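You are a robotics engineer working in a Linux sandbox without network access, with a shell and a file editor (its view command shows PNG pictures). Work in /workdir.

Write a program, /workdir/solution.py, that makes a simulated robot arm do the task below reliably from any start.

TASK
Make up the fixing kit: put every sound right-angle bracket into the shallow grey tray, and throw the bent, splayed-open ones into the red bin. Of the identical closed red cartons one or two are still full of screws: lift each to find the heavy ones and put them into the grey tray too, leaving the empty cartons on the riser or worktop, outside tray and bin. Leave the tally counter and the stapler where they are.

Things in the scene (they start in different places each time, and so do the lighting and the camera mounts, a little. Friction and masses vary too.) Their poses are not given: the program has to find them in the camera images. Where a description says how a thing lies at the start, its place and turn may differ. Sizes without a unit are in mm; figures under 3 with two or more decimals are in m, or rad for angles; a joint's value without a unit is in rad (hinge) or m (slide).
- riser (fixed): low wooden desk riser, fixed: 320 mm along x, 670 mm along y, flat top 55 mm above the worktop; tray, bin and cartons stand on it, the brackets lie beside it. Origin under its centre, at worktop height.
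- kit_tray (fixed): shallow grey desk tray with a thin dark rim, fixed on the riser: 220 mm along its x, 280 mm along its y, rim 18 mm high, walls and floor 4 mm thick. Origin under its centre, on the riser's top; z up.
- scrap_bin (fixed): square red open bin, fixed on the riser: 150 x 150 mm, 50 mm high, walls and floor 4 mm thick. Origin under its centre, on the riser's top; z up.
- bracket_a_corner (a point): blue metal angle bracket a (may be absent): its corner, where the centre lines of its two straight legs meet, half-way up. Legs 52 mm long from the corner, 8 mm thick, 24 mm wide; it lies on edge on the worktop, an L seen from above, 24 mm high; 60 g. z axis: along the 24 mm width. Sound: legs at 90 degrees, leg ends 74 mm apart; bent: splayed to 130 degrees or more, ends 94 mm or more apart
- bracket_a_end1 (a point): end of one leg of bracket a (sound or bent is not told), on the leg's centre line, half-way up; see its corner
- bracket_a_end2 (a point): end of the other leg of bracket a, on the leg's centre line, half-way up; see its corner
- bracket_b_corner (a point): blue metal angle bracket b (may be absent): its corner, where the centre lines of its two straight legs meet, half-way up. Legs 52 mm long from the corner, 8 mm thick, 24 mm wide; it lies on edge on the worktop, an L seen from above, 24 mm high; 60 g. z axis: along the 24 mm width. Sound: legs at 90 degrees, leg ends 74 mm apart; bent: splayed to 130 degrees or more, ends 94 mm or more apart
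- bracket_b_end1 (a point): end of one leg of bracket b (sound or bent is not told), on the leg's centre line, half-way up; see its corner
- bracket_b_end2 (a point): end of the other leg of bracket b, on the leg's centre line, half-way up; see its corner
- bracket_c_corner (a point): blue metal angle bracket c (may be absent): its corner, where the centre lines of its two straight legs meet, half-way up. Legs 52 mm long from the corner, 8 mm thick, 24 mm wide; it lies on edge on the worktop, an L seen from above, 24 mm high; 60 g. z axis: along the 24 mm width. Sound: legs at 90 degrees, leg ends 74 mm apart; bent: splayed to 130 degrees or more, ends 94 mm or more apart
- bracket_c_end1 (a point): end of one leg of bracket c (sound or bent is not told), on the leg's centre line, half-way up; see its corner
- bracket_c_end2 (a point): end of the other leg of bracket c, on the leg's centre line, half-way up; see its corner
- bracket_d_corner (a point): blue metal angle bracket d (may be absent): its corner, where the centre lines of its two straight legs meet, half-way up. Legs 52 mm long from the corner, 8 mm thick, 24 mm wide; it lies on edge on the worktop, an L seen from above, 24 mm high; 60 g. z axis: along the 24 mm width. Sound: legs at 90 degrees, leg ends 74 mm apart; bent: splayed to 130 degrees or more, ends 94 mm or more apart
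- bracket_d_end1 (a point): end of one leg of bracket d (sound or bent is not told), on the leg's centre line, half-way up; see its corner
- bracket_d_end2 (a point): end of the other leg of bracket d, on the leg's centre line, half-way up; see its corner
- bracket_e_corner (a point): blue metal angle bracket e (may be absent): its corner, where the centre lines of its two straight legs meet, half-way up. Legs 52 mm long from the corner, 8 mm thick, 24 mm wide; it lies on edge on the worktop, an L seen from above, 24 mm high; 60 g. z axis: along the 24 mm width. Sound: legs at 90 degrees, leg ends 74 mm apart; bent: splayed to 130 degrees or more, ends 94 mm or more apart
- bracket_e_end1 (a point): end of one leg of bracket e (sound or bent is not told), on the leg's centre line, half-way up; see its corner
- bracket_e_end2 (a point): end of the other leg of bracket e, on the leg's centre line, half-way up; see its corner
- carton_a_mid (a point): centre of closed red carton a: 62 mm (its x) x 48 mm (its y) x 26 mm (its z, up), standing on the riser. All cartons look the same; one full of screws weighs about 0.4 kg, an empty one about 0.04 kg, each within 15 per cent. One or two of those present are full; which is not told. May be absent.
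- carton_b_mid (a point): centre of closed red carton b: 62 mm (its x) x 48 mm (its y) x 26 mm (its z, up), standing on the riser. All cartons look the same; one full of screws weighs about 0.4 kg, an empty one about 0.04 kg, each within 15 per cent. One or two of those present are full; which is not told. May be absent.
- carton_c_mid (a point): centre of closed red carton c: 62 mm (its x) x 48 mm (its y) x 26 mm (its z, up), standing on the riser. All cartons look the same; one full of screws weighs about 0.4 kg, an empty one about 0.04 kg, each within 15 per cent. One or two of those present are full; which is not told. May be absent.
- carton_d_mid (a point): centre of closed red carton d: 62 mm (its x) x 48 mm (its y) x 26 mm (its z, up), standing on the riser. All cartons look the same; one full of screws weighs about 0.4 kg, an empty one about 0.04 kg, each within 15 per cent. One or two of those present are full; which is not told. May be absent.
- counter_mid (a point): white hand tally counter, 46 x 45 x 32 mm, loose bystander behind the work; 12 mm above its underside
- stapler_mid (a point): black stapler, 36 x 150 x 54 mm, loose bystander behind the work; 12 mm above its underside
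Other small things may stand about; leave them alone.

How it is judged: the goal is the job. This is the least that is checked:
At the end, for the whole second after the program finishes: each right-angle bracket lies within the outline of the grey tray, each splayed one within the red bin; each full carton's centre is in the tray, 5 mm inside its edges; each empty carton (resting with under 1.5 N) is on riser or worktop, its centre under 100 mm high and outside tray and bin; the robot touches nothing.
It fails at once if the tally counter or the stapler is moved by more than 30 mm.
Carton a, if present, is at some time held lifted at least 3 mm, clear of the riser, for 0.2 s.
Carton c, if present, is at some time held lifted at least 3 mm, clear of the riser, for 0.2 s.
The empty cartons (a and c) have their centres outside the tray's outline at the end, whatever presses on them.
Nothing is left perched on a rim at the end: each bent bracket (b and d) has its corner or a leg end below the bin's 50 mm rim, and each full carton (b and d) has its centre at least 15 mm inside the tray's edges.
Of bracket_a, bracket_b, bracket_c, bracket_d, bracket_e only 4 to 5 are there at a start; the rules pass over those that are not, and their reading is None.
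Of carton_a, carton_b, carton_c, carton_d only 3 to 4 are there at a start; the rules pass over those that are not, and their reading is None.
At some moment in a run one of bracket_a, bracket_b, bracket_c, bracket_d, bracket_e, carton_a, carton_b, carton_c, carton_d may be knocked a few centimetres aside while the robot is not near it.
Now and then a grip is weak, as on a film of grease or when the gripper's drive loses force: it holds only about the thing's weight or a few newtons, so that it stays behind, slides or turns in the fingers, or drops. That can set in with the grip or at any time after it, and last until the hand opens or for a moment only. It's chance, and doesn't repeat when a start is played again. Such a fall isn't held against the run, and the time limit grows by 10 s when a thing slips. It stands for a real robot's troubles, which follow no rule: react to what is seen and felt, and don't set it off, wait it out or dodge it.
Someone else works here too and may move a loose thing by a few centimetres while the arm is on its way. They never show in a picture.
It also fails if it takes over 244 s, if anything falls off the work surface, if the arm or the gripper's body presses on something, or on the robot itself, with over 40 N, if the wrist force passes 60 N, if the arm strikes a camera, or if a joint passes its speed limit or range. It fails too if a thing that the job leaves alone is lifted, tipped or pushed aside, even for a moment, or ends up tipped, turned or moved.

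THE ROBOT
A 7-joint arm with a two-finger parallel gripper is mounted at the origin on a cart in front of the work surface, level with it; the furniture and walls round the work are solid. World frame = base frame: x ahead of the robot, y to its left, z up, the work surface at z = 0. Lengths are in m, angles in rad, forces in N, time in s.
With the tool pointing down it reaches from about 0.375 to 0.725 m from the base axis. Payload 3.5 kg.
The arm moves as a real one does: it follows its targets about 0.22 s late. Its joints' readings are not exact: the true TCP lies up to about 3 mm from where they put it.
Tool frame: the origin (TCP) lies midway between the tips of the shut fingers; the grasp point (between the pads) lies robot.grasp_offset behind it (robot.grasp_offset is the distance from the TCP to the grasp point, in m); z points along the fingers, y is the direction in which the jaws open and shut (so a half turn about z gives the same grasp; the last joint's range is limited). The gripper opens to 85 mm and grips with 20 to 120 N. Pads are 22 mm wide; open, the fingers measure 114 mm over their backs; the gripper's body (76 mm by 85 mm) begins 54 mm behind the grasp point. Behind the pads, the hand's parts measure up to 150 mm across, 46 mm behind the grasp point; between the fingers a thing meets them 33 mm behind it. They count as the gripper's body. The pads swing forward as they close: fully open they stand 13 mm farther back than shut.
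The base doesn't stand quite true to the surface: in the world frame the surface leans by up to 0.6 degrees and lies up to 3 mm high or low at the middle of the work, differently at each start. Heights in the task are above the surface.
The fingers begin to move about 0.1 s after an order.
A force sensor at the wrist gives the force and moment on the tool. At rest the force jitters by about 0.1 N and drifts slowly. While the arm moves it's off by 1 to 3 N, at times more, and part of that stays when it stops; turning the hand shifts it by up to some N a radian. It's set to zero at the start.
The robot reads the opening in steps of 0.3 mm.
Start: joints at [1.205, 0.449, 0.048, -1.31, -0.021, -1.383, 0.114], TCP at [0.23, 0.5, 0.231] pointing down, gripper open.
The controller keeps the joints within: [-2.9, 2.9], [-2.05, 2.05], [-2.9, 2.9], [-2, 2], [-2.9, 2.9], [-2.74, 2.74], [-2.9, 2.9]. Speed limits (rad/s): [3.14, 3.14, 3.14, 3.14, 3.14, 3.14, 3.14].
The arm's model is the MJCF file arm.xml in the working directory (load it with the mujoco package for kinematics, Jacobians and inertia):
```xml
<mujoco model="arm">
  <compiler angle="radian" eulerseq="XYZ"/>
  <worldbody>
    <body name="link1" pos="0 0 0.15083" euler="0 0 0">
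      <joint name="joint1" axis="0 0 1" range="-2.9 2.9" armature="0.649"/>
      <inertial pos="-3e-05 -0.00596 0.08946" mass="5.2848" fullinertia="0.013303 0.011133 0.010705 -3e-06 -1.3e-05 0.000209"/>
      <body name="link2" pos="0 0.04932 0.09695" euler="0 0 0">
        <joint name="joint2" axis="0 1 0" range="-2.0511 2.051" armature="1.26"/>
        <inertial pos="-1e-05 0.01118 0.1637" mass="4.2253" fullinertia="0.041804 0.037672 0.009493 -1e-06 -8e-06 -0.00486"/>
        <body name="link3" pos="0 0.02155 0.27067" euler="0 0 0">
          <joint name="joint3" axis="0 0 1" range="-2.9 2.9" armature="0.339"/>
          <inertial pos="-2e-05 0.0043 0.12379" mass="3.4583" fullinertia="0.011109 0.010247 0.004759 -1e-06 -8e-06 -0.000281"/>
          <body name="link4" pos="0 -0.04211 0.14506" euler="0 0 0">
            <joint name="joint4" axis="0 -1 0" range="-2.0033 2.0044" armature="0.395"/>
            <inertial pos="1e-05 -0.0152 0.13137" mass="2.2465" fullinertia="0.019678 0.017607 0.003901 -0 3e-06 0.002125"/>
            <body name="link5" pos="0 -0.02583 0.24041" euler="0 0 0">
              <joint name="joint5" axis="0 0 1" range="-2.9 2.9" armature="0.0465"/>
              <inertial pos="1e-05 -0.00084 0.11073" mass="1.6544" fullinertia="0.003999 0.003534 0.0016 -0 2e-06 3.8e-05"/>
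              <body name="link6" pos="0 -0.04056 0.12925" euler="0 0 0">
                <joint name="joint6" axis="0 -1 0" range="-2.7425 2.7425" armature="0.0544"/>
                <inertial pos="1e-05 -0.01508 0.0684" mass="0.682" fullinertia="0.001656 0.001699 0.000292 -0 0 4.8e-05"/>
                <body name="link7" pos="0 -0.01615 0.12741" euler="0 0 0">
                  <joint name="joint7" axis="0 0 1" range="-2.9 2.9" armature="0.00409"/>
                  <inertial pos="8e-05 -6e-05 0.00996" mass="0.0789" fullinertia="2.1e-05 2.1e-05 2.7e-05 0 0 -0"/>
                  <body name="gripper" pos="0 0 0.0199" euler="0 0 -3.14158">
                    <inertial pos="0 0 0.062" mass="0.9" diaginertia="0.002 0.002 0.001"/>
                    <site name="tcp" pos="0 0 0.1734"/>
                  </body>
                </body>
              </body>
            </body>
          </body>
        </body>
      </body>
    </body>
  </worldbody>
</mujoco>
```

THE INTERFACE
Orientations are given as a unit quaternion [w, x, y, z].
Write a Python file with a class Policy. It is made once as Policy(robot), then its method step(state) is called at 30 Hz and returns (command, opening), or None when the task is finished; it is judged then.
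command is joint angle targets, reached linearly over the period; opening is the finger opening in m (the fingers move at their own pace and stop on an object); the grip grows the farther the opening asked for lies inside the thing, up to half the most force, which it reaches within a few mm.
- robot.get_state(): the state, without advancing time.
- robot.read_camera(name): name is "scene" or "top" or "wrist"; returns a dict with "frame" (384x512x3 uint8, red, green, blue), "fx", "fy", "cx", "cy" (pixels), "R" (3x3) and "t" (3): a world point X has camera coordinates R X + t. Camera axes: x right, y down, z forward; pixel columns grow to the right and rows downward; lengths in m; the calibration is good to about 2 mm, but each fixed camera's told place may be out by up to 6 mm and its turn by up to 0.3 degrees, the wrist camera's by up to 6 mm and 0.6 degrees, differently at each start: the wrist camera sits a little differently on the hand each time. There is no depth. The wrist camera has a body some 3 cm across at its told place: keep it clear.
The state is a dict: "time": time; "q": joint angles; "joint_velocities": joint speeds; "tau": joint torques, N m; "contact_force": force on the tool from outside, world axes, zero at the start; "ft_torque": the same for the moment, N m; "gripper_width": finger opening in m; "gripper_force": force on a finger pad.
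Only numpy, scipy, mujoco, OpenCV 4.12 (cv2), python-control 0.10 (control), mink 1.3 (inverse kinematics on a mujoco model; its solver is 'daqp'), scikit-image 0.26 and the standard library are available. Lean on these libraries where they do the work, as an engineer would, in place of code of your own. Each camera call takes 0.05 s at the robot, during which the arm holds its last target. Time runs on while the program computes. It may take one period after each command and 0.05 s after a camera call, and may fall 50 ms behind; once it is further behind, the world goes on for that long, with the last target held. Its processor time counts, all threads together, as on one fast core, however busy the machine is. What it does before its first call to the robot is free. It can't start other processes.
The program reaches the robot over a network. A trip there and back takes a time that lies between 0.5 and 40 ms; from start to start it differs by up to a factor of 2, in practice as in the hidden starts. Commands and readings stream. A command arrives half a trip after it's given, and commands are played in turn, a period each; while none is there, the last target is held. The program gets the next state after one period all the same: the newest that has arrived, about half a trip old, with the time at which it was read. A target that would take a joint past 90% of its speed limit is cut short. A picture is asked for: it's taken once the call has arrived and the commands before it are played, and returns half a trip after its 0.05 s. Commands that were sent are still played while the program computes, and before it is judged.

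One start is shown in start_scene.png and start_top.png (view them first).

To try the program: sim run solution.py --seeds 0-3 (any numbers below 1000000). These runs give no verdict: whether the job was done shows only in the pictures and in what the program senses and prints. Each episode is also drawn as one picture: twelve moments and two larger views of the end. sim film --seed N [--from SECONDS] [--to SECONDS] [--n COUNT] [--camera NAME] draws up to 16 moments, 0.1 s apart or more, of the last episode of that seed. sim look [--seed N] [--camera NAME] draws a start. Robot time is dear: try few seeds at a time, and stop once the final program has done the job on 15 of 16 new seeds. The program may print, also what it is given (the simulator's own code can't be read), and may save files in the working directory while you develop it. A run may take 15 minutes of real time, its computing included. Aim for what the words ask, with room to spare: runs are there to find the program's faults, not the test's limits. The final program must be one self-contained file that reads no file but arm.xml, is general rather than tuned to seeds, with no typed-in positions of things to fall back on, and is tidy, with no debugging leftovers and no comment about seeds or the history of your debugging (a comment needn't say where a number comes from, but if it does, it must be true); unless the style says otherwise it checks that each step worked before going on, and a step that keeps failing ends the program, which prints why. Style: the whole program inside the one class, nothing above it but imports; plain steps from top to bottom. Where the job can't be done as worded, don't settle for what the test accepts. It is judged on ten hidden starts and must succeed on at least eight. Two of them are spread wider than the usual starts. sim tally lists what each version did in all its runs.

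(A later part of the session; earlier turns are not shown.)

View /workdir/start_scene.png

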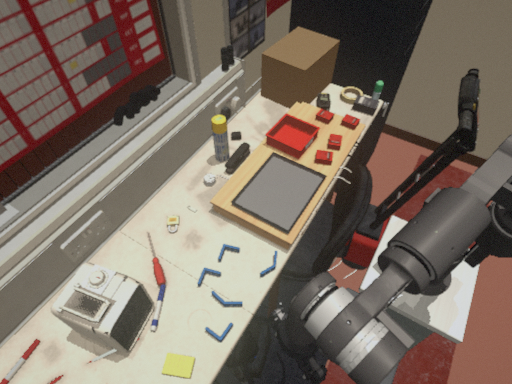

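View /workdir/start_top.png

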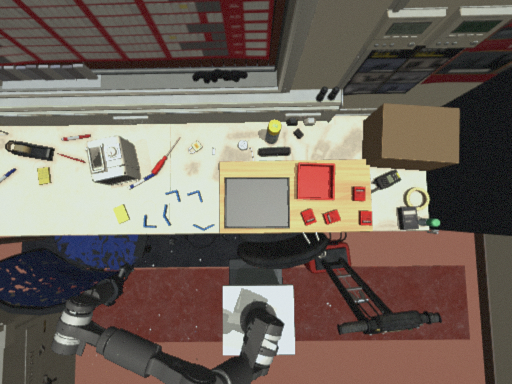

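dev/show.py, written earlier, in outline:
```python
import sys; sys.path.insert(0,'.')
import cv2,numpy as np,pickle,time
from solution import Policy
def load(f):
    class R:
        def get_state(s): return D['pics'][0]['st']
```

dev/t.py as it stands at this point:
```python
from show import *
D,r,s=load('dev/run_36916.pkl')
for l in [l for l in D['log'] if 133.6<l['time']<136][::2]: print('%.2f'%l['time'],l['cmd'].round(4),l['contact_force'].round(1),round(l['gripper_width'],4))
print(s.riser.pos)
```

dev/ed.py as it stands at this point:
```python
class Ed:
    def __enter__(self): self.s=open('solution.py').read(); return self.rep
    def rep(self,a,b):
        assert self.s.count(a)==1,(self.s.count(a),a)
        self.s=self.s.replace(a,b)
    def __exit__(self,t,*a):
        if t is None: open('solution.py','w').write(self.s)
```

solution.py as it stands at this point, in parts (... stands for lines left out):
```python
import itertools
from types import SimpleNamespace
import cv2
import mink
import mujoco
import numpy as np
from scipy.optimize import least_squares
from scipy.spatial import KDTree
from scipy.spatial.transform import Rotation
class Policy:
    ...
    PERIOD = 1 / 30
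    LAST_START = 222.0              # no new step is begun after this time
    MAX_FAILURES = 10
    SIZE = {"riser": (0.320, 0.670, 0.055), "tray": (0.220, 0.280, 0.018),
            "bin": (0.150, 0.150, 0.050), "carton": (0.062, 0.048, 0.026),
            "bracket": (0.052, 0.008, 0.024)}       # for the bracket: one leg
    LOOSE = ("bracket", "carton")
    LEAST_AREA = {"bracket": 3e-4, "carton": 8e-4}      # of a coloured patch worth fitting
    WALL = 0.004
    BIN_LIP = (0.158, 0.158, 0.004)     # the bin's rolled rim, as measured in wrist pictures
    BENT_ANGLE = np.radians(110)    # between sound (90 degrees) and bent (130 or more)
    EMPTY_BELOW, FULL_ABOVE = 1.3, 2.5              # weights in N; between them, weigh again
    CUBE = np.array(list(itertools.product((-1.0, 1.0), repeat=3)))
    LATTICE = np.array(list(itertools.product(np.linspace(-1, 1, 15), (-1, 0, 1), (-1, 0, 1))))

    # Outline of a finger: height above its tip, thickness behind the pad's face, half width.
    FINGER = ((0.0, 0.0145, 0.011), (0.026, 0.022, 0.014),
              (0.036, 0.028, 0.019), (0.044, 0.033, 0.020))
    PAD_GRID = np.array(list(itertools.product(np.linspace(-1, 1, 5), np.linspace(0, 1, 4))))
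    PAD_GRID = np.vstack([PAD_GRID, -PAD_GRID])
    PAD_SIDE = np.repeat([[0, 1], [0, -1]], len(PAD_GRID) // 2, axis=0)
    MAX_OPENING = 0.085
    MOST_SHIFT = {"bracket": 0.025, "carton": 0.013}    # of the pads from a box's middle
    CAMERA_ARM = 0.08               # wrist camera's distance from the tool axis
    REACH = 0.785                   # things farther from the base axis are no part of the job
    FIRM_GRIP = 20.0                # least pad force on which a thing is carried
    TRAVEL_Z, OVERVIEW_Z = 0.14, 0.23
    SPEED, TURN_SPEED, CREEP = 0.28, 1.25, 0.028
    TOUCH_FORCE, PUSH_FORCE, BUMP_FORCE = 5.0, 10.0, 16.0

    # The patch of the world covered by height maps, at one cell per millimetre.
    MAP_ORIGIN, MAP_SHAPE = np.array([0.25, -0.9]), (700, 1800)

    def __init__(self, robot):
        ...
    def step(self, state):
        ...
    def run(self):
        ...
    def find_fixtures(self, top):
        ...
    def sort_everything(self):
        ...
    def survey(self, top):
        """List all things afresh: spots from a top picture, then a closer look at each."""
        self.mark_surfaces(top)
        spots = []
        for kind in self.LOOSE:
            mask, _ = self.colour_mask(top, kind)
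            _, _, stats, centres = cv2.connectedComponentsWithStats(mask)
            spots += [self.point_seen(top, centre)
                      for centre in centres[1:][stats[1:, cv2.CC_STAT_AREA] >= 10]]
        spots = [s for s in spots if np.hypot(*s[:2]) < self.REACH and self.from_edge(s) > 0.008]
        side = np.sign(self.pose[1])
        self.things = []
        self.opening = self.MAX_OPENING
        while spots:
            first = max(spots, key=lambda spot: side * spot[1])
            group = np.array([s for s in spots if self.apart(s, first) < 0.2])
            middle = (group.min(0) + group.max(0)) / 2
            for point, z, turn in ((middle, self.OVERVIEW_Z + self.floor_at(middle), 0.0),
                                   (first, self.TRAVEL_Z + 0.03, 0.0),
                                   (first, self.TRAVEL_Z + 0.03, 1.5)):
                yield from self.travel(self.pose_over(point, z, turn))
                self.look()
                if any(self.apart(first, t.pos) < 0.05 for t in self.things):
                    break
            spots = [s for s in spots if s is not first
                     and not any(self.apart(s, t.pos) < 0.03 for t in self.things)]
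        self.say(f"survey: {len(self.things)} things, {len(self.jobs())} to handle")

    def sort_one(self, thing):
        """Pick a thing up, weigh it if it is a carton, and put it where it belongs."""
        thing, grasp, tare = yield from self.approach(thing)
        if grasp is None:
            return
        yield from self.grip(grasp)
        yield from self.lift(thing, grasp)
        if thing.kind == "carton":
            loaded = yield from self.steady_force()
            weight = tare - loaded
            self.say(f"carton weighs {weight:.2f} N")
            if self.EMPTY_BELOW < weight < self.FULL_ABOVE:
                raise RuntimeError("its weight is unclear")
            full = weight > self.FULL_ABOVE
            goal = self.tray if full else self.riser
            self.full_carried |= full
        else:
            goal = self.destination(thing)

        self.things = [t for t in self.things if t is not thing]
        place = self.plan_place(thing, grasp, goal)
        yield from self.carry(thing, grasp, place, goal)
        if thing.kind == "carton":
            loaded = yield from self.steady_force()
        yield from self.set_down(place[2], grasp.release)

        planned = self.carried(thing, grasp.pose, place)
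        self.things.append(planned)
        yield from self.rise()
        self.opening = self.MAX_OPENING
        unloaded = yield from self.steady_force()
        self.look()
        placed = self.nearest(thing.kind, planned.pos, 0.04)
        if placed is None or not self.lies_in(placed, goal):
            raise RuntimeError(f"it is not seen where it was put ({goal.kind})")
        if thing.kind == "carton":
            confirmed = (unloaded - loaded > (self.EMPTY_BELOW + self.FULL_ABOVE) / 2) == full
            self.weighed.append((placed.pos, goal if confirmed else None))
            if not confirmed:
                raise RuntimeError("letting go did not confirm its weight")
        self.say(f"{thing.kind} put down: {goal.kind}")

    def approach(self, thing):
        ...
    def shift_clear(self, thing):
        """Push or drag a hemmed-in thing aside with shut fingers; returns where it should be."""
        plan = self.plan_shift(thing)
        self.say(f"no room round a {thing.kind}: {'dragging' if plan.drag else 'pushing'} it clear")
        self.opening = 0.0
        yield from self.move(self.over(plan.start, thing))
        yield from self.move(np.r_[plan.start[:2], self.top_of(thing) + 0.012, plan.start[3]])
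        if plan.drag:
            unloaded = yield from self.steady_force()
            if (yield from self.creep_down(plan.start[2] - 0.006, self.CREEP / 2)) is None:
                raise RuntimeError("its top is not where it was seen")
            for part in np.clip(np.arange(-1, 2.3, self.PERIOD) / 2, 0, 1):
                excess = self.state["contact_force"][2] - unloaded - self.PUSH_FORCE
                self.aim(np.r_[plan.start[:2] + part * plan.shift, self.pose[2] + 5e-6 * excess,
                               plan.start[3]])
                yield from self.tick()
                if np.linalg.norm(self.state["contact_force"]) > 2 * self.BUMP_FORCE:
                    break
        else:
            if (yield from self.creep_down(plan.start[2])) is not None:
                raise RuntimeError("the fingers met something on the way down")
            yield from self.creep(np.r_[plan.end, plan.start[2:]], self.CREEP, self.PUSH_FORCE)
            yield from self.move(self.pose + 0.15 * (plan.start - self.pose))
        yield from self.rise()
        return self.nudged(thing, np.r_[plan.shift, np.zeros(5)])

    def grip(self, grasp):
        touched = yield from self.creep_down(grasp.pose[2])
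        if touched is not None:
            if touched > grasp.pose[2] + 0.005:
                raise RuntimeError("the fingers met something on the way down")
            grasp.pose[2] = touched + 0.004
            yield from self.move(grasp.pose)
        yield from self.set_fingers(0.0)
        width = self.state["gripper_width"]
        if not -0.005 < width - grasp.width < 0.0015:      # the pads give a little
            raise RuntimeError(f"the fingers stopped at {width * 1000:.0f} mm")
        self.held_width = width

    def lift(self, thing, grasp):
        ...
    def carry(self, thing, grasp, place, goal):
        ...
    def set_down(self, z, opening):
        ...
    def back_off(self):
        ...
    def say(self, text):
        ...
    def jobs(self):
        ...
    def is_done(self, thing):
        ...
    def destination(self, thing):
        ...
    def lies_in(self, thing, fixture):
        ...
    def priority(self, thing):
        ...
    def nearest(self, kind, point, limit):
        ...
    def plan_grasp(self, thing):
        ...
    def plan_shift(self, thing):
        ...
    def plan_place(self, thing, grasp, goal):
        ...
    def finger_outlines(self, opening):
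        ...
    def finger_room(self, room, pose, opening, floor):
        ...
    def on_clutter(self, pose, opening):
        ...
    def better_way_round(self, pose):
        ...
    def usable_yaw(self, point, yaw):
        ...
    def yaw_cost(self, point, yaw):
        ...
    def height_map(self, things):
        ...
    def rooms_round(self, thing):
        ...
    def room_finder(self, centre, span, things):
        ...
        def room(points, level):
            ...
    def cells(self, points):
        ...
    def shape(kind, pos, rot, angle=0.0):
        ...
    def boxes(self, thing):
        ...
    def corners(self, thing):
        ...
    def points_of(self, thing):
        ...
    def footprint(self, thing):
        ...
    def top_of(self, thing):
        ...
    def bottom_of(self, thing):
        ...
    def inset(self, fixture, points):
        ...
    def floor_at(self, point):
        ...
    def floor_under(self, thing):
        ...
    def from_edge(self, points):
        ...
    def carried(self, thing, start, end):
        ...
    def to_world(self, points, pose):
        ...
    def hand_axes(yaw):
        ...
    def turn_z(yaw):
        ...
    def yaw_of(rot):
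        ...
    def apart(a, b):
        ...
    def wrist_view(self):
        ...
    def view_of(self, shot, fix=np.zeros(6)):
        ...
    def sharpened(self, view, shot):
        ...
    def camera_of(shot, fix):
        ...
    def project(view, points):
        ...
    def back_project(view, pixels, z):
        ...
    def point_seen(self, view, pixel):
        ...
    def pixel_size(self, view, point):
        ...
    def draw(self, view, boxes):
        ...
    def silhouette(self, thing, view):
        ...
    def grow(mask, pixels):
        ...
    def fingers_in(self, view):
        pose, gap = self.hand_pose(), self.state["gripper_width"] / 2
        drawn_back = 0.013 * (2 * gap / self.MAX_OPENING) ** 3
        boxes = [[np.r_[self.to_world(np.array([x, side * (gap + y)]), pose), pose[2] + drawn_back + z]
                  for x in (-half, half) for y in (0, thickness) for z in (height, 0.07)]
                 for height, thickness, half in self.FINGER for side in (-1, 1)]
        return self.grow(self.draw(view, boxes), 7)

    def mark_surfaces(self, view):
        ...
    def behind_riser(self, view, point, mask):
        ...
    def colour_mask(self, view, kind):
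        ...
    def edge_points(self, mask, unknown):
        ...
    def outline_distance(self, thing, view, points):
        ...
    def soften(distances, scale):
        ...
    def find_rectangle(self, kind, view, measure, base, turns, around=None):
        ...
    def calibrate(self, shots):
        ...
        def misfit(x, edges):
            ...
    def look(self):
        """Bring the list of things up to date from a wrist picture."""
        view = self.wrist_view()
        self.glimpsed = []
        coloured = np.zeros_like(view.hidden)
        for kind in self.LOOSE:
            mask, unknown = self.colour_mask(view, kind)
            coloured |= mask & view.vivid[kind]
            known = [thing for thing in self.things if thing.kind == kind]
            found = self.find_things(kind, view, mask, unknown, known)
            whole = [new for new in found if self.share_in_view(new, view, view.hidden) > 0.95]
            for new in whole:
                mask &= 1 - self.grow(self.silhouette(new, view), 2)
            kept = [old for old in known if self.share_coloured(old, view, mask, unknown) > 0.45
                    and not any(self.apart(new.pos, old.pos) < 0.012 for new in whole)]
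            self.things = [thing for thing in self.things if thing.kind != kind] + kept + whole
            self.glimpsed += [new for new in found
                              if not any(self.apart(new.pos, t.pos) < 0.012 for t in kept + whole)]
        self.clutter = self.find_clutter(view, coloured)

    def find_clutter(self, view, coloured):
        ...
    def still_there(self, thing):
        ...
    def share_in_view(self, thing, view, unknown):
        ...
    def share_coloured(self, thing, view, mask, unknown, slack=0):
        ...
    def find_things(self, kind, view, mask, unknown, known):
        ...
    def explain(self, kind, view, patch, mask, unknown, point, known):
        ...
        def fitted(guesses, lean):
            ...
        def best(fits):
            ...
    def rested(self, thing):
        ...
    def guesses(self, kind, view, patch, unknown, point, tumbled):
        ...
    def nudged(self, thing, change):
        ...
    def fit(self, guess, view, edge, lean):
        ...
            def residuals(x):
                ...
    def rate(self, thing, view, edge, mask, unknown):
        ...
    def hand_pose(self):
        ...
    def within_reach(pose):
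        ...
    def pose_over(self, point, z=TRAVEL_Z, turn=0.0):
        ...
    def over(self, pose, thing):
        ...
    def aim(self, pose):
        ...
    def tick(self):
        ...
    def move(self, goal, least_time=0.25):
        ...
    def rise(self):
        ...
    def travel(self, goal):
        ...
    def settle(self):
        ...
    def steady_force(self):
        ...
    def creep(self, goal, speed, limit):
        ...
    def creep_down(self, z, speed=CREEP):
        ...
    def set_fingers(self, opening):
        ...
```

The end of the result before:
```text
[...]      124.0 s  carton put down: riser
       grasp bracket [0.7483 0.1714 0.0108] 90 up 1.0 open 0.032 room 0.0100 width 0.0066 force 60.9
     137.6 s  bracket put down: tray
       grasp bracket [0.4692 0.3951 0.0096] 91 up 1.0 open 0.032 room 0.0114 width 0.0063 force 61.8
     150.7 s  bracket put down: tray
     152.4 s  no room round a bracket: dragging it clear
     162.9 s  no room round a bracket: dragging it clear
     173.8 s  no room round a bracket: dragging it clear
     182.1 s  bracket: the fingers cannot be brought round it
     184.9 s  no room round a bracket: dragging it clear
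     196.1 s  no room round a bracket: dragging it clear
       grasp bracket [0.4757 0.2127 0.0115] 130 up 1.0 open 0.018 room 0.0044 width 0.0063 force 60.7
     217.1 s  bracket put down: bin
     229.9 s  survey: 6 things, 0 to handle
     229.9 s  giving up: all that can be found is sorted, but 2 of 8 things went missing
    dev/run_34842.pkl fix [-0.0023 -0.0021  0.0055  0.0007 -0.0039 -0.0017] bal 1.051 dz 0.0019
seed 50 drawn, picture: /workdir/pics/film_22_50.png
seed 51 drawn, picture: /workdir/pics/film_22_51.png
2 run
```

```bash
cd /workdir; cat > dev/t.py <<'E'
from show import *
D,r,s=load('dev/run_34842.pkl')
for l in [l for l in D['log'] if 155<l['time']<161.5][::4]: print('%.2f'%l['time'],l['cmd'].round(4),l['contact_force'].round(1))
for p in D['pics']:
    if 'things' in p and p['st']['time']>150: print(round(p['st']['time'],1),[(t.pos.round(3),round(np.degrees(s.yaw_of(t.rot)))) for t in p['things'] if t.pos[1]>.15])
D,r,s=load('dev/run_36916.pkl')
print([(round(l['time'],1),l['contact_force'].round(),l['cmd'].round(3)) for l in D['log'] if np.linalg.norm(l['contact_force'])>27][::3])
E
python dev/t.py; python dev/show.py dev/run_34842.pkl 195 232 redo; cp dev/m.png dev/a.png; python dev/show.py dev/run_36916.pkl 187 200 all; python -c "
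import cv2,numpy as np
cv2.imwrite('dev/m.png',np.vstack([cv2.imread('dev/%s.png'%k) for k in 'am']))"
```

View /workdir/dev/m.png

```text
155.03 [0.4951 0.1919 0.0344 1.5708] [-0.1 -0.2 -0. ]
155.16 [0.4951 0.1919 0.0344 1.5708] [-0.2  0.   0.3]
155.29 [0.4951 0.1919 0.0344 1.5708] [-0.1 -0.1  0.3]
155.43 [0.4951 0.1919 0.0344 1.5708] [-0.2 -0.   0.3]
155.56 [0.4951 0.1919 0.033  1.5708] [-0.2  0.1  0.2]
155.69 [0.4951 0.1919 0.0312 1.5708] [-0.1  0.3  0.2]
155.82 [0.4951 0.1919 0.0293 1.5708] [-0.5 -0.   0.2]
155.96 [0.4951 0.1919 0.0274 1.5708] [-0.1  0.2  0.2]
156.09 [0.4951 0.1919 0.0256 1.5708] [-0.4  0.2  0.1]
156.22 [0.4951 0.1919 0.0237 1.5708] [-0.5 -0.1  0.1]
156.36 [0.4951 0.1919 0.0218 1.5708] [ 0.  -0.3  0. ]
156.49 [0.4951 0.1919 0.02   1.5708] [-0.3  0.2  0.1]
156.62 [0.4951 0.1919 0.0263 1.5708] [-0.5  0.7 15.4]
156.76 [0.4951 0.1919 0.0233 1.5708] [-0.1  0.7 11.5]
156.89 [0.4951 0.1919 0.0233 1.5708] [-0.2  0.6 11.4]
157.03 [0.4951 0.1919 0.0234 1.5708] [-0.2  0.4 11.4]
157.16 [0.4951 0.1919 0.0234 1.5708] [-0.1  0.5 11.4]
157.29 [0.4951 0.1919 0.0234 1.5708] [-0.2  0.5 11.5]
157.43 [0.4951 0.1919 0.0234 1.5708] [-0.2  0.5 11.4]
157.56 [0.4951 0.1919 0.0235 1.5708] [-0.2  0.5 11.5]
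157.69 [0.4951 0.1919 0.0235 1.5708] [-0.3  0.7 11.5]
157.82 [0.4951 0.1934 0.0235 1.5708] [-0.4  0.6 11.5]
157.96 [0.4951 0.1954 0.0235 1.5708] [ 0.6 -0.8  8.9]
158.09 [0.4951 0.1974 0.0234 1.5708] [ 0.6 -0.9  1.9]
158.22 [0.4951 0.1994 0.0232 1.5708] [-0.   0.2  0.1]
158.36 [0.4951 0.2014 0.023  1.5708] [0.2 0.  0.3]
158.49 [0.4951 0.2034 0.0228 1.5708] [ 0.1 -0.2 -0.3]
158.62 [0.4951 0.2054 0.0226 1.5708] [-0.1 -0.   0.3]
158.76 [0.4951 0.2074 0.0224 1.5708] [ 0.  -0.1 -0.4]
158.89 [0.4951 0.2094 0.0222 1.5708] [-0.  -0.1  0. ]
159.03 [0.4951 0.2114 0.022  1.5708] [-0.3  0.2 -0.1]
159.16 [0.4951 0.2134 0.0218 1.5708] [-0.2  0.2  0.1]
159.29 [0.4951 0.2154 0.0216 1.5708] [-0.  -0.3 -0.2]
159.43 [0.4951 0.2174 0.0214 1.5708] [-0.   0.3 -0.1]
159.56 [0.4951 0.2194 0.0212 1.5708] [ 0.2 -0.2 -0.2]
159.69 [0.4951 0.2214 0.021  1.5708] [-0.  -0.  -0.2]
159.82 [0.4951 0.2219 0.0208 1.5708] [ 0.2 -0.2 -0.2]
159.96 [0.4951 0.2219 0.0206 1.5708] [0.1 0.2 0.2]
160.09 [0.4951 0.2219 0.0233 1.5708] [-0.2 -0.2  0.1]
160.22 [0.4951 0.2219 0.0456 1.5708] [ 0.4  0.5 -1.4]
160.36 [0.4951 0.2219 0.0856 1.5708] [ 0.4  0.1 -1.3]
160.49 [0.4951 0.2219 0.1227 1.5708] [ 1.1 -0.2 -1. ]
160.62 [0.4951 0.2219 0.1391 1.5708] [-1.  -1.5 -0. ]
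160.76 [0.4952 0.2219 0.14   1.5745] [ 0.6 -0.2  0.5]
160.89 [0.4956 0.2216 0.14   1.6504] [-0.2  0.3 -0.2]
161.03 [0.4967 0.2208 0.14   1.853 ] [-0.2  0.1  0.2]
161.16 [0.4984 0.2198 0.14   2.1435] [-0.7  0.7  1. ]
161.29 [0.5    0.2187 0.14   2.4341] [ 1.7 -0.2  1.1]
161.43 [0.5011 0.2179 0.14   2.6367] [0.6 0.2 0.7]
150.7 [(array([0.497, 0.178, 0.013]), -89)]
152.4 [(array([0.497, 0.179, 0.01 ]), -89)]
162.2 [(array([0.497, 0.18 , 0.01 ]), -89)]
162.9 [(array([0.496, 0.18 , 0.01 ]), -89)]
172.6 [(array([0.496, 0.182, 0.01 ]), -89)]
173.8 [(array([0.496, 0.182, 0.013]), -89)]
183.2 [(array([0.496, 0.191, 0.01 ]), -85)]
184.9 [(array([0.496, 0.191, 0.011]), -85)]
194.9 [(array([0.495, 0.193, 0.01 ]), -92)]
196.1 [(array([0.495, 0.193, 0.011]), -92)]
205.8 [(array([0.476, 0.213, 0.012]), -92)]
217.1 []
223.2 []
224.8 []
225.8 []
227.7 []
229.9 []
[(108.7, array([-9.,  4., 33.]), array([ 0.517, -0.058,  0.069,  0.039])), (121.3, array([-4.,  9., 26.]), array([ 0.468, -0.423,  0.065,  1.254])), (128.4, array([-1.,  3., 28.]), array([ 0.465, -0.325,  0.06 , -0.185])), (184.5, array([-7.,  1., 28.]), array([ 0.507,  0.053,  0.064, -1.019])), (192.7, array([-5., 10., 34.]), array([ 0.586, -0.385,  0.078, -1.816])), (192.8, array([-4., 10., 33.]), array([ 0.586, -0.385,  0.073, -1.816]))]
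```

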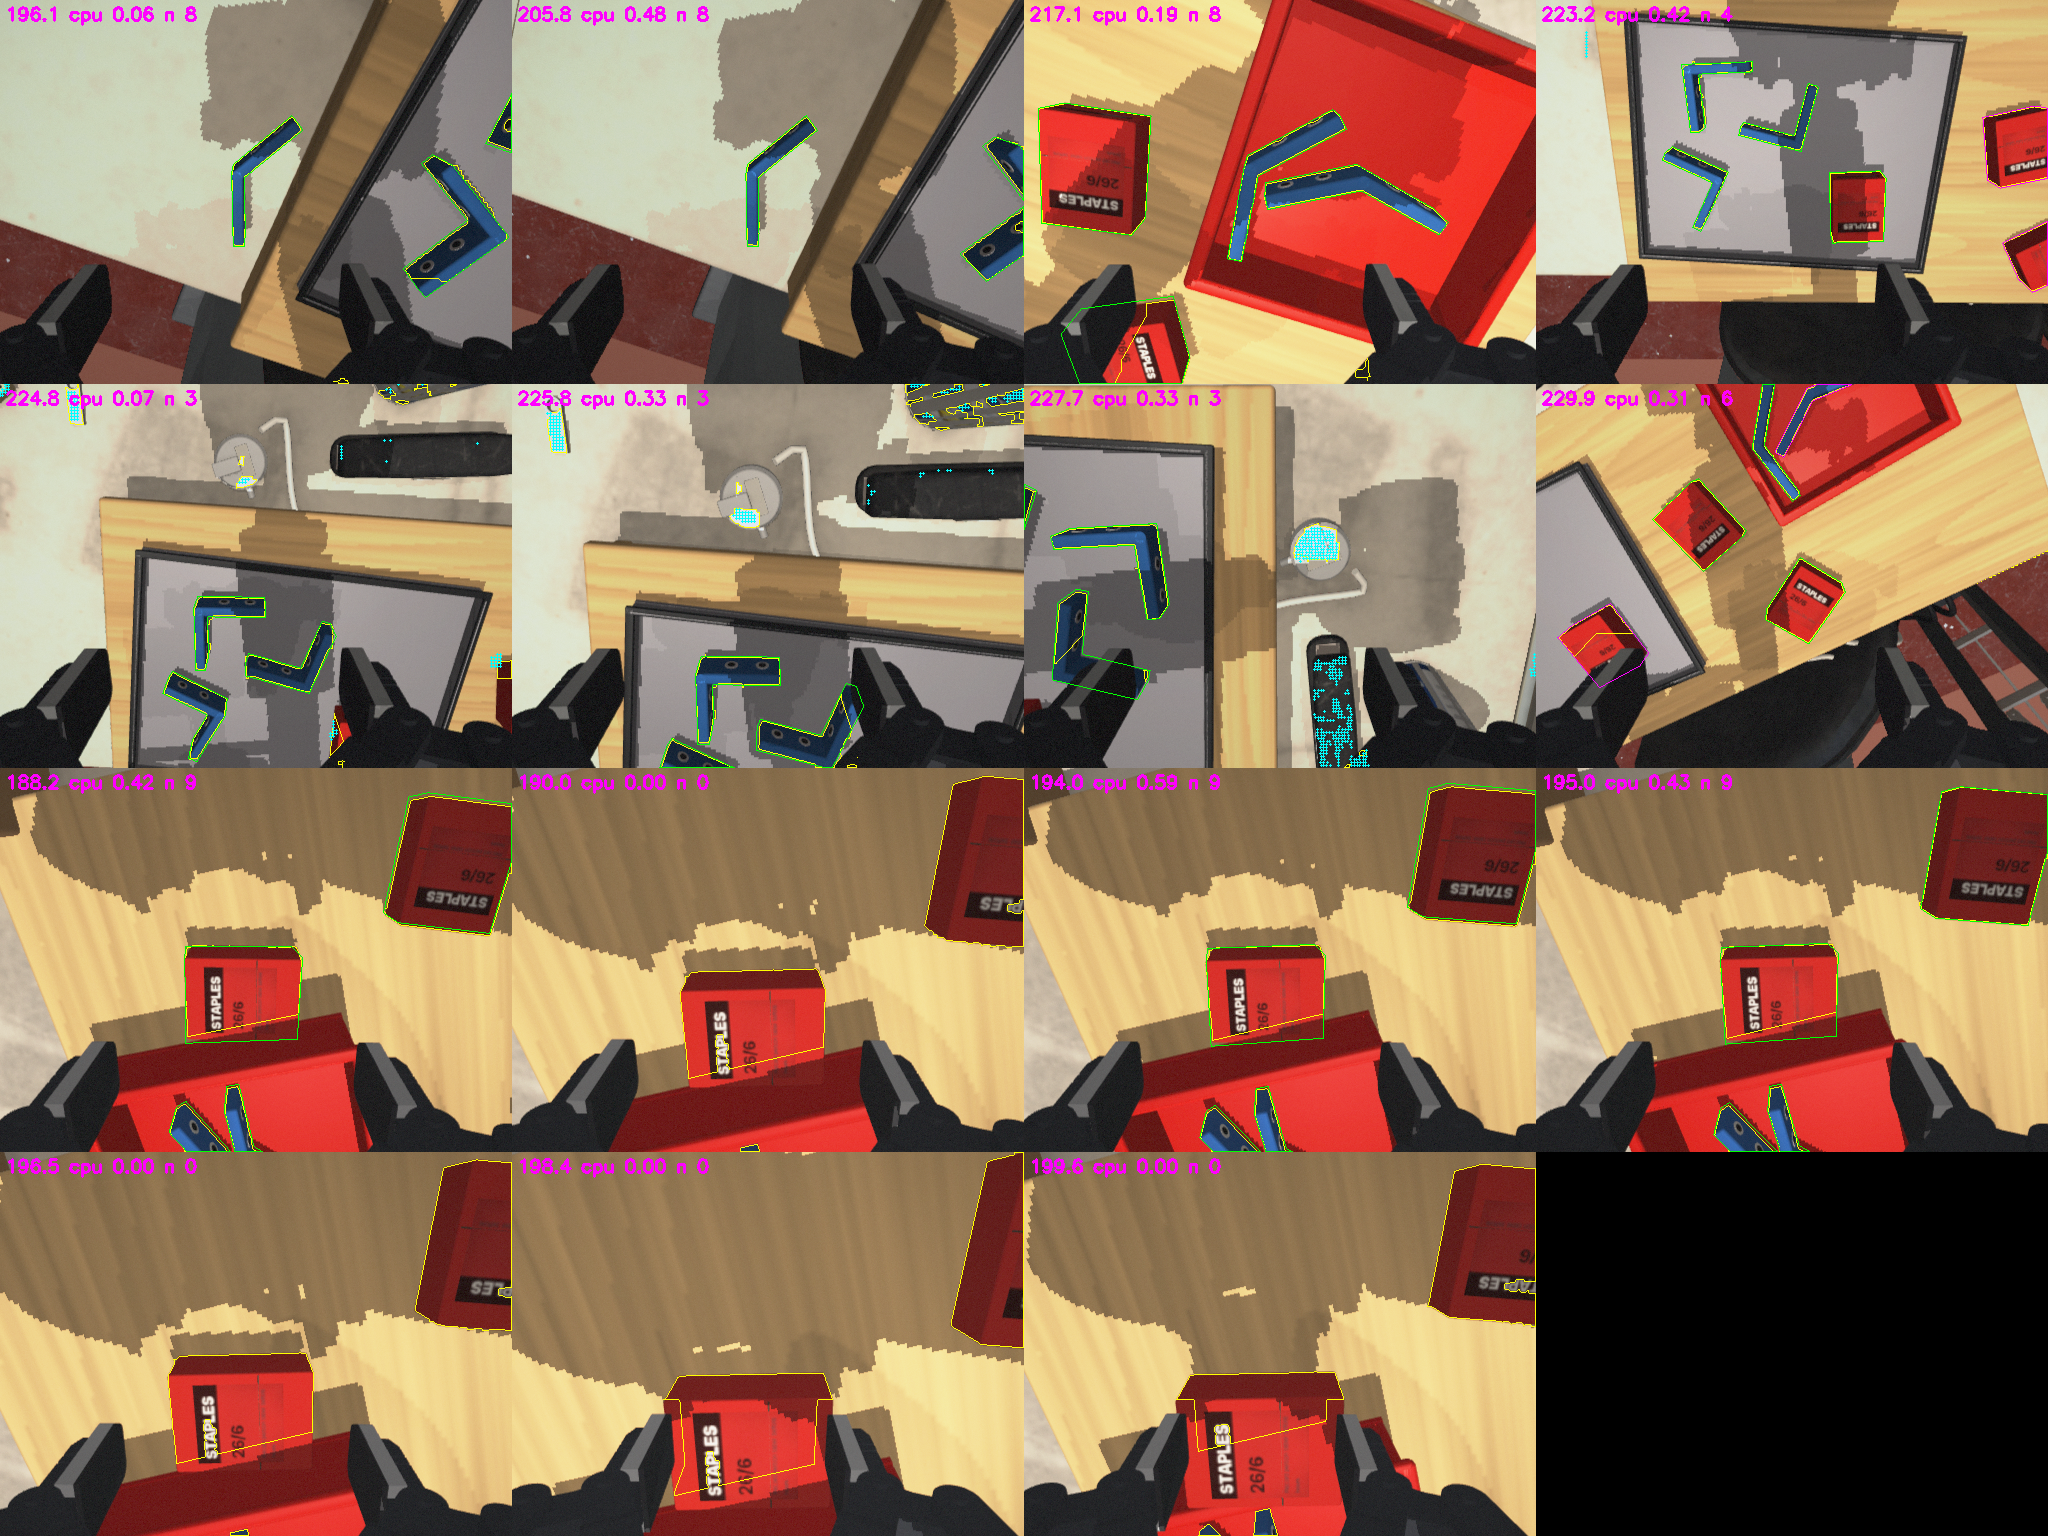

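```bash
cd /workdir; cat > dev/t.py <<'E'
from show import *
D,r,s=load('dev/run_34842.pkl');print(s.riser.pos)
for a,b in ((168,170.5),(178.8,181.5),(190,192.8),(201,203.8)):
    print(' | '.join('%.0f %.0f %.1f %s'%(*(l['cmd'][:3]*1e3),l['contact_force'].round().astype(int)) for l in [l for l in D['log'] if a<l['time']<b][::5]),'\n')
ims=[]
for t in (224.8,229.9,156,153):
    p=min([p for p in D['pics'] if p['name']=='wrist'],key=lambda p:abs(p['st']['time']-t)) if t>200 else [p for p in D['pics'] if p['name']=='wrist' and p['st']['gripper_width']<(.04 if t==156 else .079) and p['st']['gripper_width']>.03][0]
    r.cur=p;s.state=p['st'];v=s.wrist_view();im=(255*(p['frame'][...,::-1]/255)**.6).astype('uint8').copy();cv2.drawContours(im,cv2.findContours(v.hidden,0,1)[0],-1,(0,255,0),1);ims.append(im)
cv2.imwrite('dev/m.png',np.hstack(ims))
E
python dev/t.py; sim film --seed 51 --from 156.4 --to 159.6 --n 8 --camera wrist
```

View /workdir/dev/m.png

View /workdir/pics/part_4_51.png

```text
[ 0.54650205 -0.16933218  0.02937074]
500 191 23.4 [ 0  0 11] | 500 191 23.4 [ 0  0 11] | 500 194 23.5 [-1  0 11] | 500 196 23.4 [ 0 -1  4] | 500 199 23.2 [0 0 0] | 500 201 22.9 [0 0 0] | 500 204 22.7 [0 0 0] | 500 206 22.4 [0 0 0] | 500 209 22.2 [ 0 -1  0] | 500 211 21.9 [0 0 0] | 500 214 21.7 [0 0 0] | 500 216 21.4 [0 0 0] | 500 219 21.2 [0 0 0] | 500 221 20.9 [0 0 0] | 500 221 20.6 [0 0 0] 

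492 190 23.4 [-1  1 11] | 492 190 23.4 [-1  1 11] | 492 191 23.4 [ 0  1 11] | 492 193 23.4 [ 0 -1  9] | 492 196 23.3 [0 0 0] | 492 198 23.1 [0 0 0] | 492 201 22.8 [0 0 0] | 492 203 22.6 [0 0 0] | 492 206 22.3 [0 0 0] | 492 208 22.1 [0 0 0] | 492 211 21.8 [0 0 1] | 492 213 21.6 [0 0 1] | 492 216 21.4 [1 0 1] | 492 218 21.1 [0 0 1] | 492 220 20.9 [0 1 0] | 492 220 20.6 [0 0 0] 

493 198 23.3 [ 0  1 11] | 493 198 23.4 [ 0  1 11] | 493 199 23.4 [ 0  1 11] | 494 202 23.4 [ 0 -1  5] | 495 204 23.2 [0 0 0] | 496 206 22.9 [0 0 0] | 497 209 22.7 [0 0 0] | 498 211 22.4 [0 0 0] | 499 213 22.2 [0 0 0] | 500 216 21.9 [-1  0  1] | 501 218 21.7 [-1  0  2] | 502 220 21.5 [-1  1  3] | 503 222 21.3 [-1  1  2] | 504 225 21.1 [0 0 1] | 505 226 20.9 [0 0 0] | 505 226 20.6 [0 0 0] | 505 226 26.6 [0 0 0] 

500 198 23.4 [ 0  0 12] | 500 198 23.4 [ 0  0 12] | 500 198 23.4 [ 0  0 12] | 499 199 23.5 [ 0  0 12] | 498 201 23.5 [0 0 7] | 496 203 23.4 [ 1 -1  7] | 494 204 23.3 [ 2 -1  7] | 492 206 23.2 [ 1 -1  7] | 491 208 23.2 [ 1 -1  8] | 489 210 23.1 [ 1 -1  8] | 487 212 23.1 [ 1 -1  8] | 485 213 23.0 [ 1 -1  8] | 483 215 23.0 [ 1 -1  8] | 482 217 22.9 [ 1 -1  8] | 480 219 22.9 [ 1 -1  8] | 479 219 22.8 [ 1 -1  8] | 479 219 22.7 [ 1 -1  8] 

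picture: /workdir/pics/part_4_51.png
```

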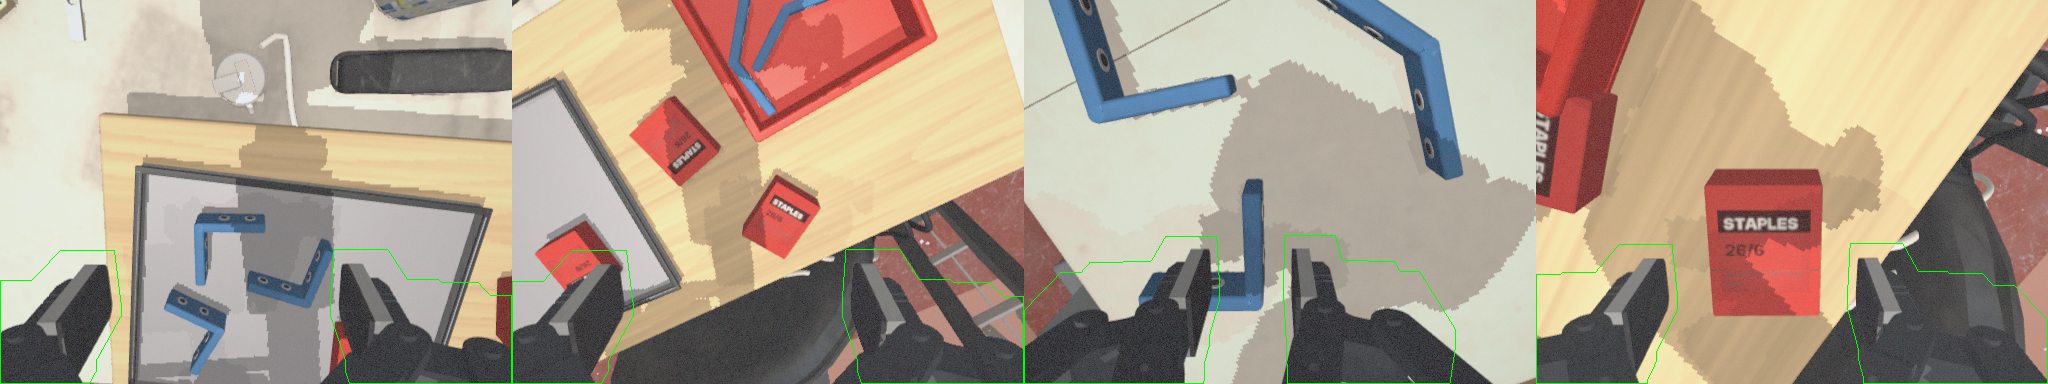

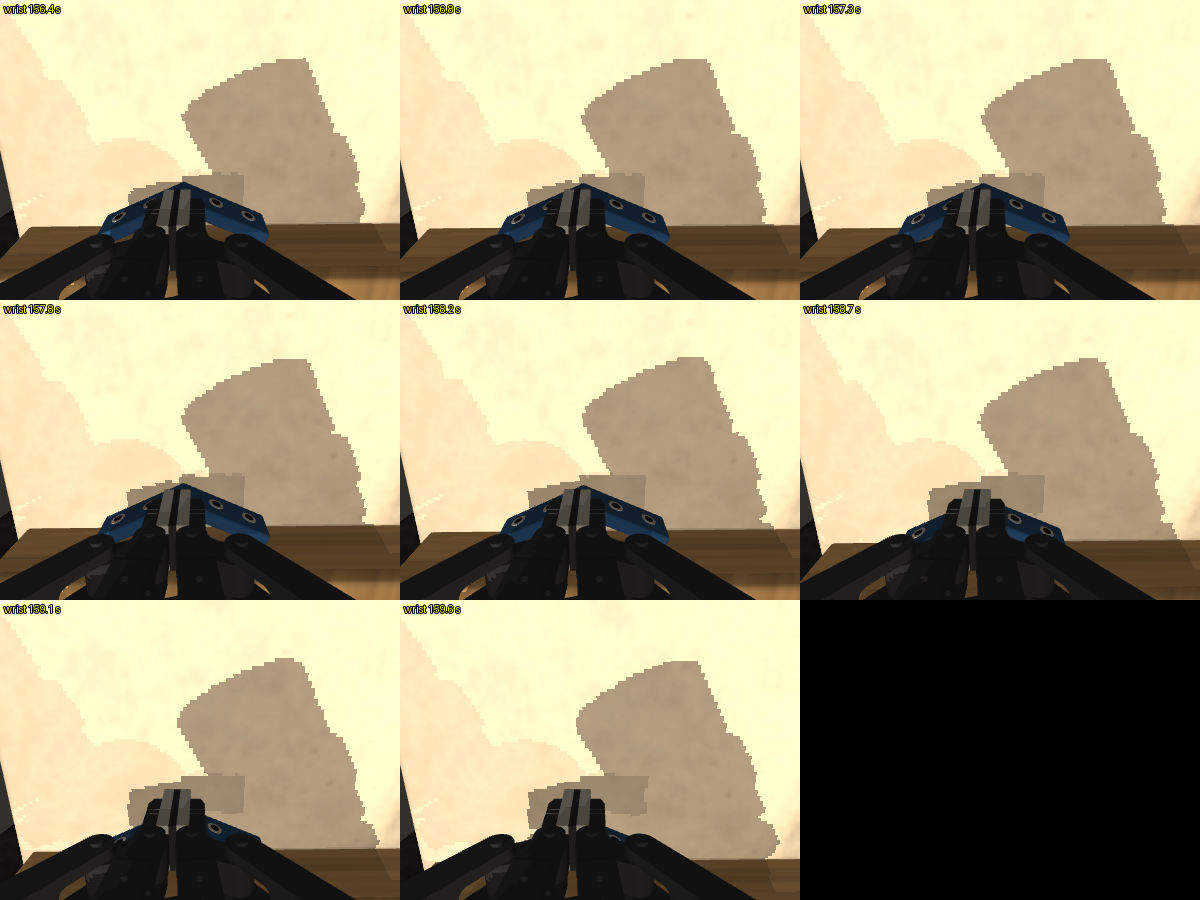

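```bash
cd /workdir; cat > dev/e8.py <<'E'
from ed import Ed
def between(a,b):
    s=open('solution.py').read(); i=s.index(a); return s[i:s.index(b,i)]
with Ed() as rep:
    rep(between('            unloaded = yield from self.steady_force()\n            if (yield from self.creep_down(plan','        else:\n            if (yield'),'''            yield from self.drag(plan.start, plan.shift)
''')
    rep('''    def grip(self''','''    def drag(self, start, shift):
        """Press the fingertips on a thing's top and draw it along, for as long as they press."""
        unloaded = yield from self.steady_force()
        if (yield from self.creep_down(start[2] - 0.006, self.CREEP / 2)) is None:
            raise RuntimeError("its top is not where it was seen")
        done = 0.0
        for _ in range(int(6 / self.PERIOD)):
            press = self.state["contact_force"][2] - unloaded
            if done >= 1 or press > 2 * self.BUMP_FORCE or self.pose[2] < start[2] - 0.01:
                return
            done += self.PERIOD / 2.5 * (press > self.TOUCH_FORCE)
            z = self.pose[2] + 1e-5 * (press - self.PUSH_FORCE)
            self.aim(np.r_[start[:2] + done * shift, z, start[3]])
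            yield from self.tick()

    def grip(self''')
    rep('0.28, 1.25, 0.028','0.28, 1.25, 0.023')
    rep('''        if not -0.005 < width - grasp.width < 0.0015:      # the pads give a little
''','''        if not max(grasp.width - 0.009, 0.003) < width < grasp.width + 0.0015:  # the fingers give
''')
    rep('''                 for height, thickness, half in self.FINGER for side in (-1, 1)]
''','''                 for height, thickness, half in (*self.FINGER, self.KNUCKLE) for side in (-1, 1)]
''')
    rep('''    PAD_GRID = np.array''','''    KNUCKLE = (0.06, 0.06, 0.02)    # too high to meet anything, but it shows in the pictures
    PAD_GRID = np.array''')
    rep('''            kept = [old for old in known if self.share_coloured(old, view, mask, unknown) > 0.45
                    and not any(self.apart(new.pos, old.pos) < 0.012 for new in whole)]
''','''            kept = [old for old in known
                    if not any(self.apart(new.pos, old.pos) < 0.012 for new in whole)
                    and (self.share_in_view(old, view, unknown) < 0.5
                         or self.share_coloured(old, view, mask, unknown) > 0.45)]
''')
    rep('''            _, _, stats, centres = cv2.connectedComponentsWithStats(mask)
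            spots += [self.point_seen(top, centre)
                      for centre in centres[1:][stats[1:, cv2.CC_STAT_AREA] >= 10]]
''','''            _, labels, _, centres = cv2.connectedComponentsWithStats(mask)
            vivid = np.bincount(labels.ravel(), top.vivid[kind].ravel())
            spots += [self.point_seen(top, centre) for centre in centres[1:][vivid[1:] >= 5]]
''')
    rep('''        side = np.sign(self.pose[1])
''','''        side, spare_looks = np.sign(self.pose[1]), 3
''')
    rep('''                     and not any(self.apart(s, t.pos) < 0.03 for t in self.things)]
''','''                     and not any(self.apart(s, t.pos) < 0.03 for t in self.things)]
            for glimpse in self.glimpsed:       # it may have shared a spot with another thing
                if spare_looks and not any(self.apart(glimpse.pos, s) < 0.04 for s in spots):
                    spots.append(glimpse.pos)
                    spare_looks -= 1
''')
    rep('''                if any(self.apart(first, t.pos) < 0.05 for t in self.things):
''','''                if (any(self.apart(first, t.pos) < 0.05 for t in self.things)
                        and not any(self.apart(first, t.pos) < 0.03 for t in self.glimpsed)):
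''')
E
python dev/e8.py
cat > dev/t.py <<'E'
from show import *
import glob
for f in sorted(glob.glob('dev/run_*.pkl')):
    D,r,s=load(f);tops=[p for p in D['pics'] if p['name']=='top']
    for p in (tops[0],tops[-1]):
        top=s.view_of(p);s.mark_surfaces(top);o=[]
        for kind in s.LOOSE:
            mask,_=s.colour_mask(top,kind);_,lab,st,c=cv2.connectedComponentsWithStats(mask);vv=np.bincount(lab.ravel(),top.vivid[kind].ravel())
            o.append([(int(vv[i]),int(st[i,4])) for i in range(1,len(c)) for q in [s.point_seen(top,c[i])] if np.hypot(*q[:2])<s.REACH and s.from_edge(q)>.008 and st[i,4]>8])
        print(f[-9:-4],o)
E
python dev/t.py
```

```text
04463 [[(5, 43), (10, 49), (18, 57), (20, 51)], [(139, 179), (136, 178), (136, 175), (135, 181)]]
04463 [[(35, 80), (5, 43), (42, 81), (41, 85)], [(143, 184), (145, 191), (130, 171), (136, 173)]]
09144 [[(23, 48), (23, 52), (16, 49), (30, 55)], [(147, 188), (146, 178), (152, 183), (148, 176)]]
09144 [[(50, 89), (25, 70), (47, 86), (50, 88)], [(156, 191), (154, 190), (148, 174), (146, 178)]]
10264 [[(35, 61), (38, 64), (32, 61), (43, 67), (42, 70)], [(153, 182), (154, 180), (154, 184), (147, 184)]]
10264 [[(68, 111), (66, 106), (36, 77), (42, 79), (64, 104)], [(159, 188), (163, 188), (149, 183), (152, 188)]]
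15409 [[(33, 58), (39, 61), (42, 64), (37, 56)], [(172, 207), (162, 195), (159, 191)]]
15409 [[(39, 82), (66, 112), (61, 109), (63, 104)], [(166, 197), (162, 195), (154, 190)]]
25616 [[(0, 54), (33, 58), (32, 64), (32, 70), (41, 73), (35, 64)], [(145, 169), (151, 175), (155, 187)]]
25616 [[(0, 53), (75, 127), (33, 79), (51, 93), (32, 70), (36, 68)], [(155, 181), (158, 184), (137, 174)]]
33978 [[(0, 72), (43, 75), (49, 78), (43, 75), (41, 79), (48, 80)], [(136, 163), (143, 169), (143, 176), (144, 179)]]
33978 [[(0, 74), (64, 157), (61, 105), (64, 108), (60, 112)], [(156, 187), (155, 184), (140, 172), (141, 172)]]
34842 [[(0, 9), (0, 48), (35, 66), (41, 69), (37, 70), (40, 68), (35, 67)], [(145, 170), (148, 177), (146, 184)]]
34842 [[(0, 49), (50, 85), (34, 136), (48, 89), (46, 92)], [(146, 173), (153, 195), (145, 175)]]
36916 [[(35, 59), (38, 62), (40, 65), (39, 62), (33, 60)], [(150, 184), (150, 165), (149, 174), (152, 179)]]
36916 [[(55, 174), (64, 102), (61, 100), (65, 99)], [(157, 195), (154, 181), (163, 190), (153, 179)]]
38268 [[(8, 44), (25, 53), (14, 49), (28, 52)], [(118, 178), (143, 177), (148, 186), (123, 172)]]
38268 [[(40, 92), (6, 65), (0, 41), (30, 74)], [(137, 183), (116, 178), (143, 190), (129, 182)]]
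46962 [[(43, 61), (29, 62), (39, 66), (40, 69)], [(135, 175), (132, 175), (118, 179)]]
46962 [[(60, 105), (17, 56), (59, 107), (65, 105)], [(163, 191), (134, 175), (117, 175)]]
58133 [[(40, 74), (41, 77), (45, 80), (42, 82)], [(149, 178), (144, 173), (145, 167)]]
58133 [[(29, 70), (28, 67), (58, 100), (59, 103)], [(166, 178), (152, 182), (148, 172)]]
67751 [[(18, 50), (15, 49), (26, 47), (24, 57)], [(140, 182), (151, 194), (145, 183)]]
67751 [[(11, 57), (9, 51), (45, 84), (41, 87)], [(145, 187), (145, 182)]]
71635 [[(34, 61), (36, 65), (36, 64), (33, 61)], [(144, 190), (150, 185), (142, 185), (141, 178)]]
71635 [[(15, 62), (16, 58), (52, 96), (35, 64)], [(156, 195), (149, 191), (149, 183), (141, 185)]]
78952 [[(40, 69), (40, 74), (38, 73), (38, 69)], [(150, 184), (157, 185), (159, 188)]]
78952 [[(89, 163), (55, 97), (60, 102)], [(153, 186), (156, 188)]]
90042 [[(29, 63), (23, 59), (28, 64), (33, 63)], [(153, 191), (146, 176), (308, 376)]]
90042 [[(124, 211), (53, 99), (53, 100)], [(133, 171), (153, 191), (145, 181), (142, 173)]]
```

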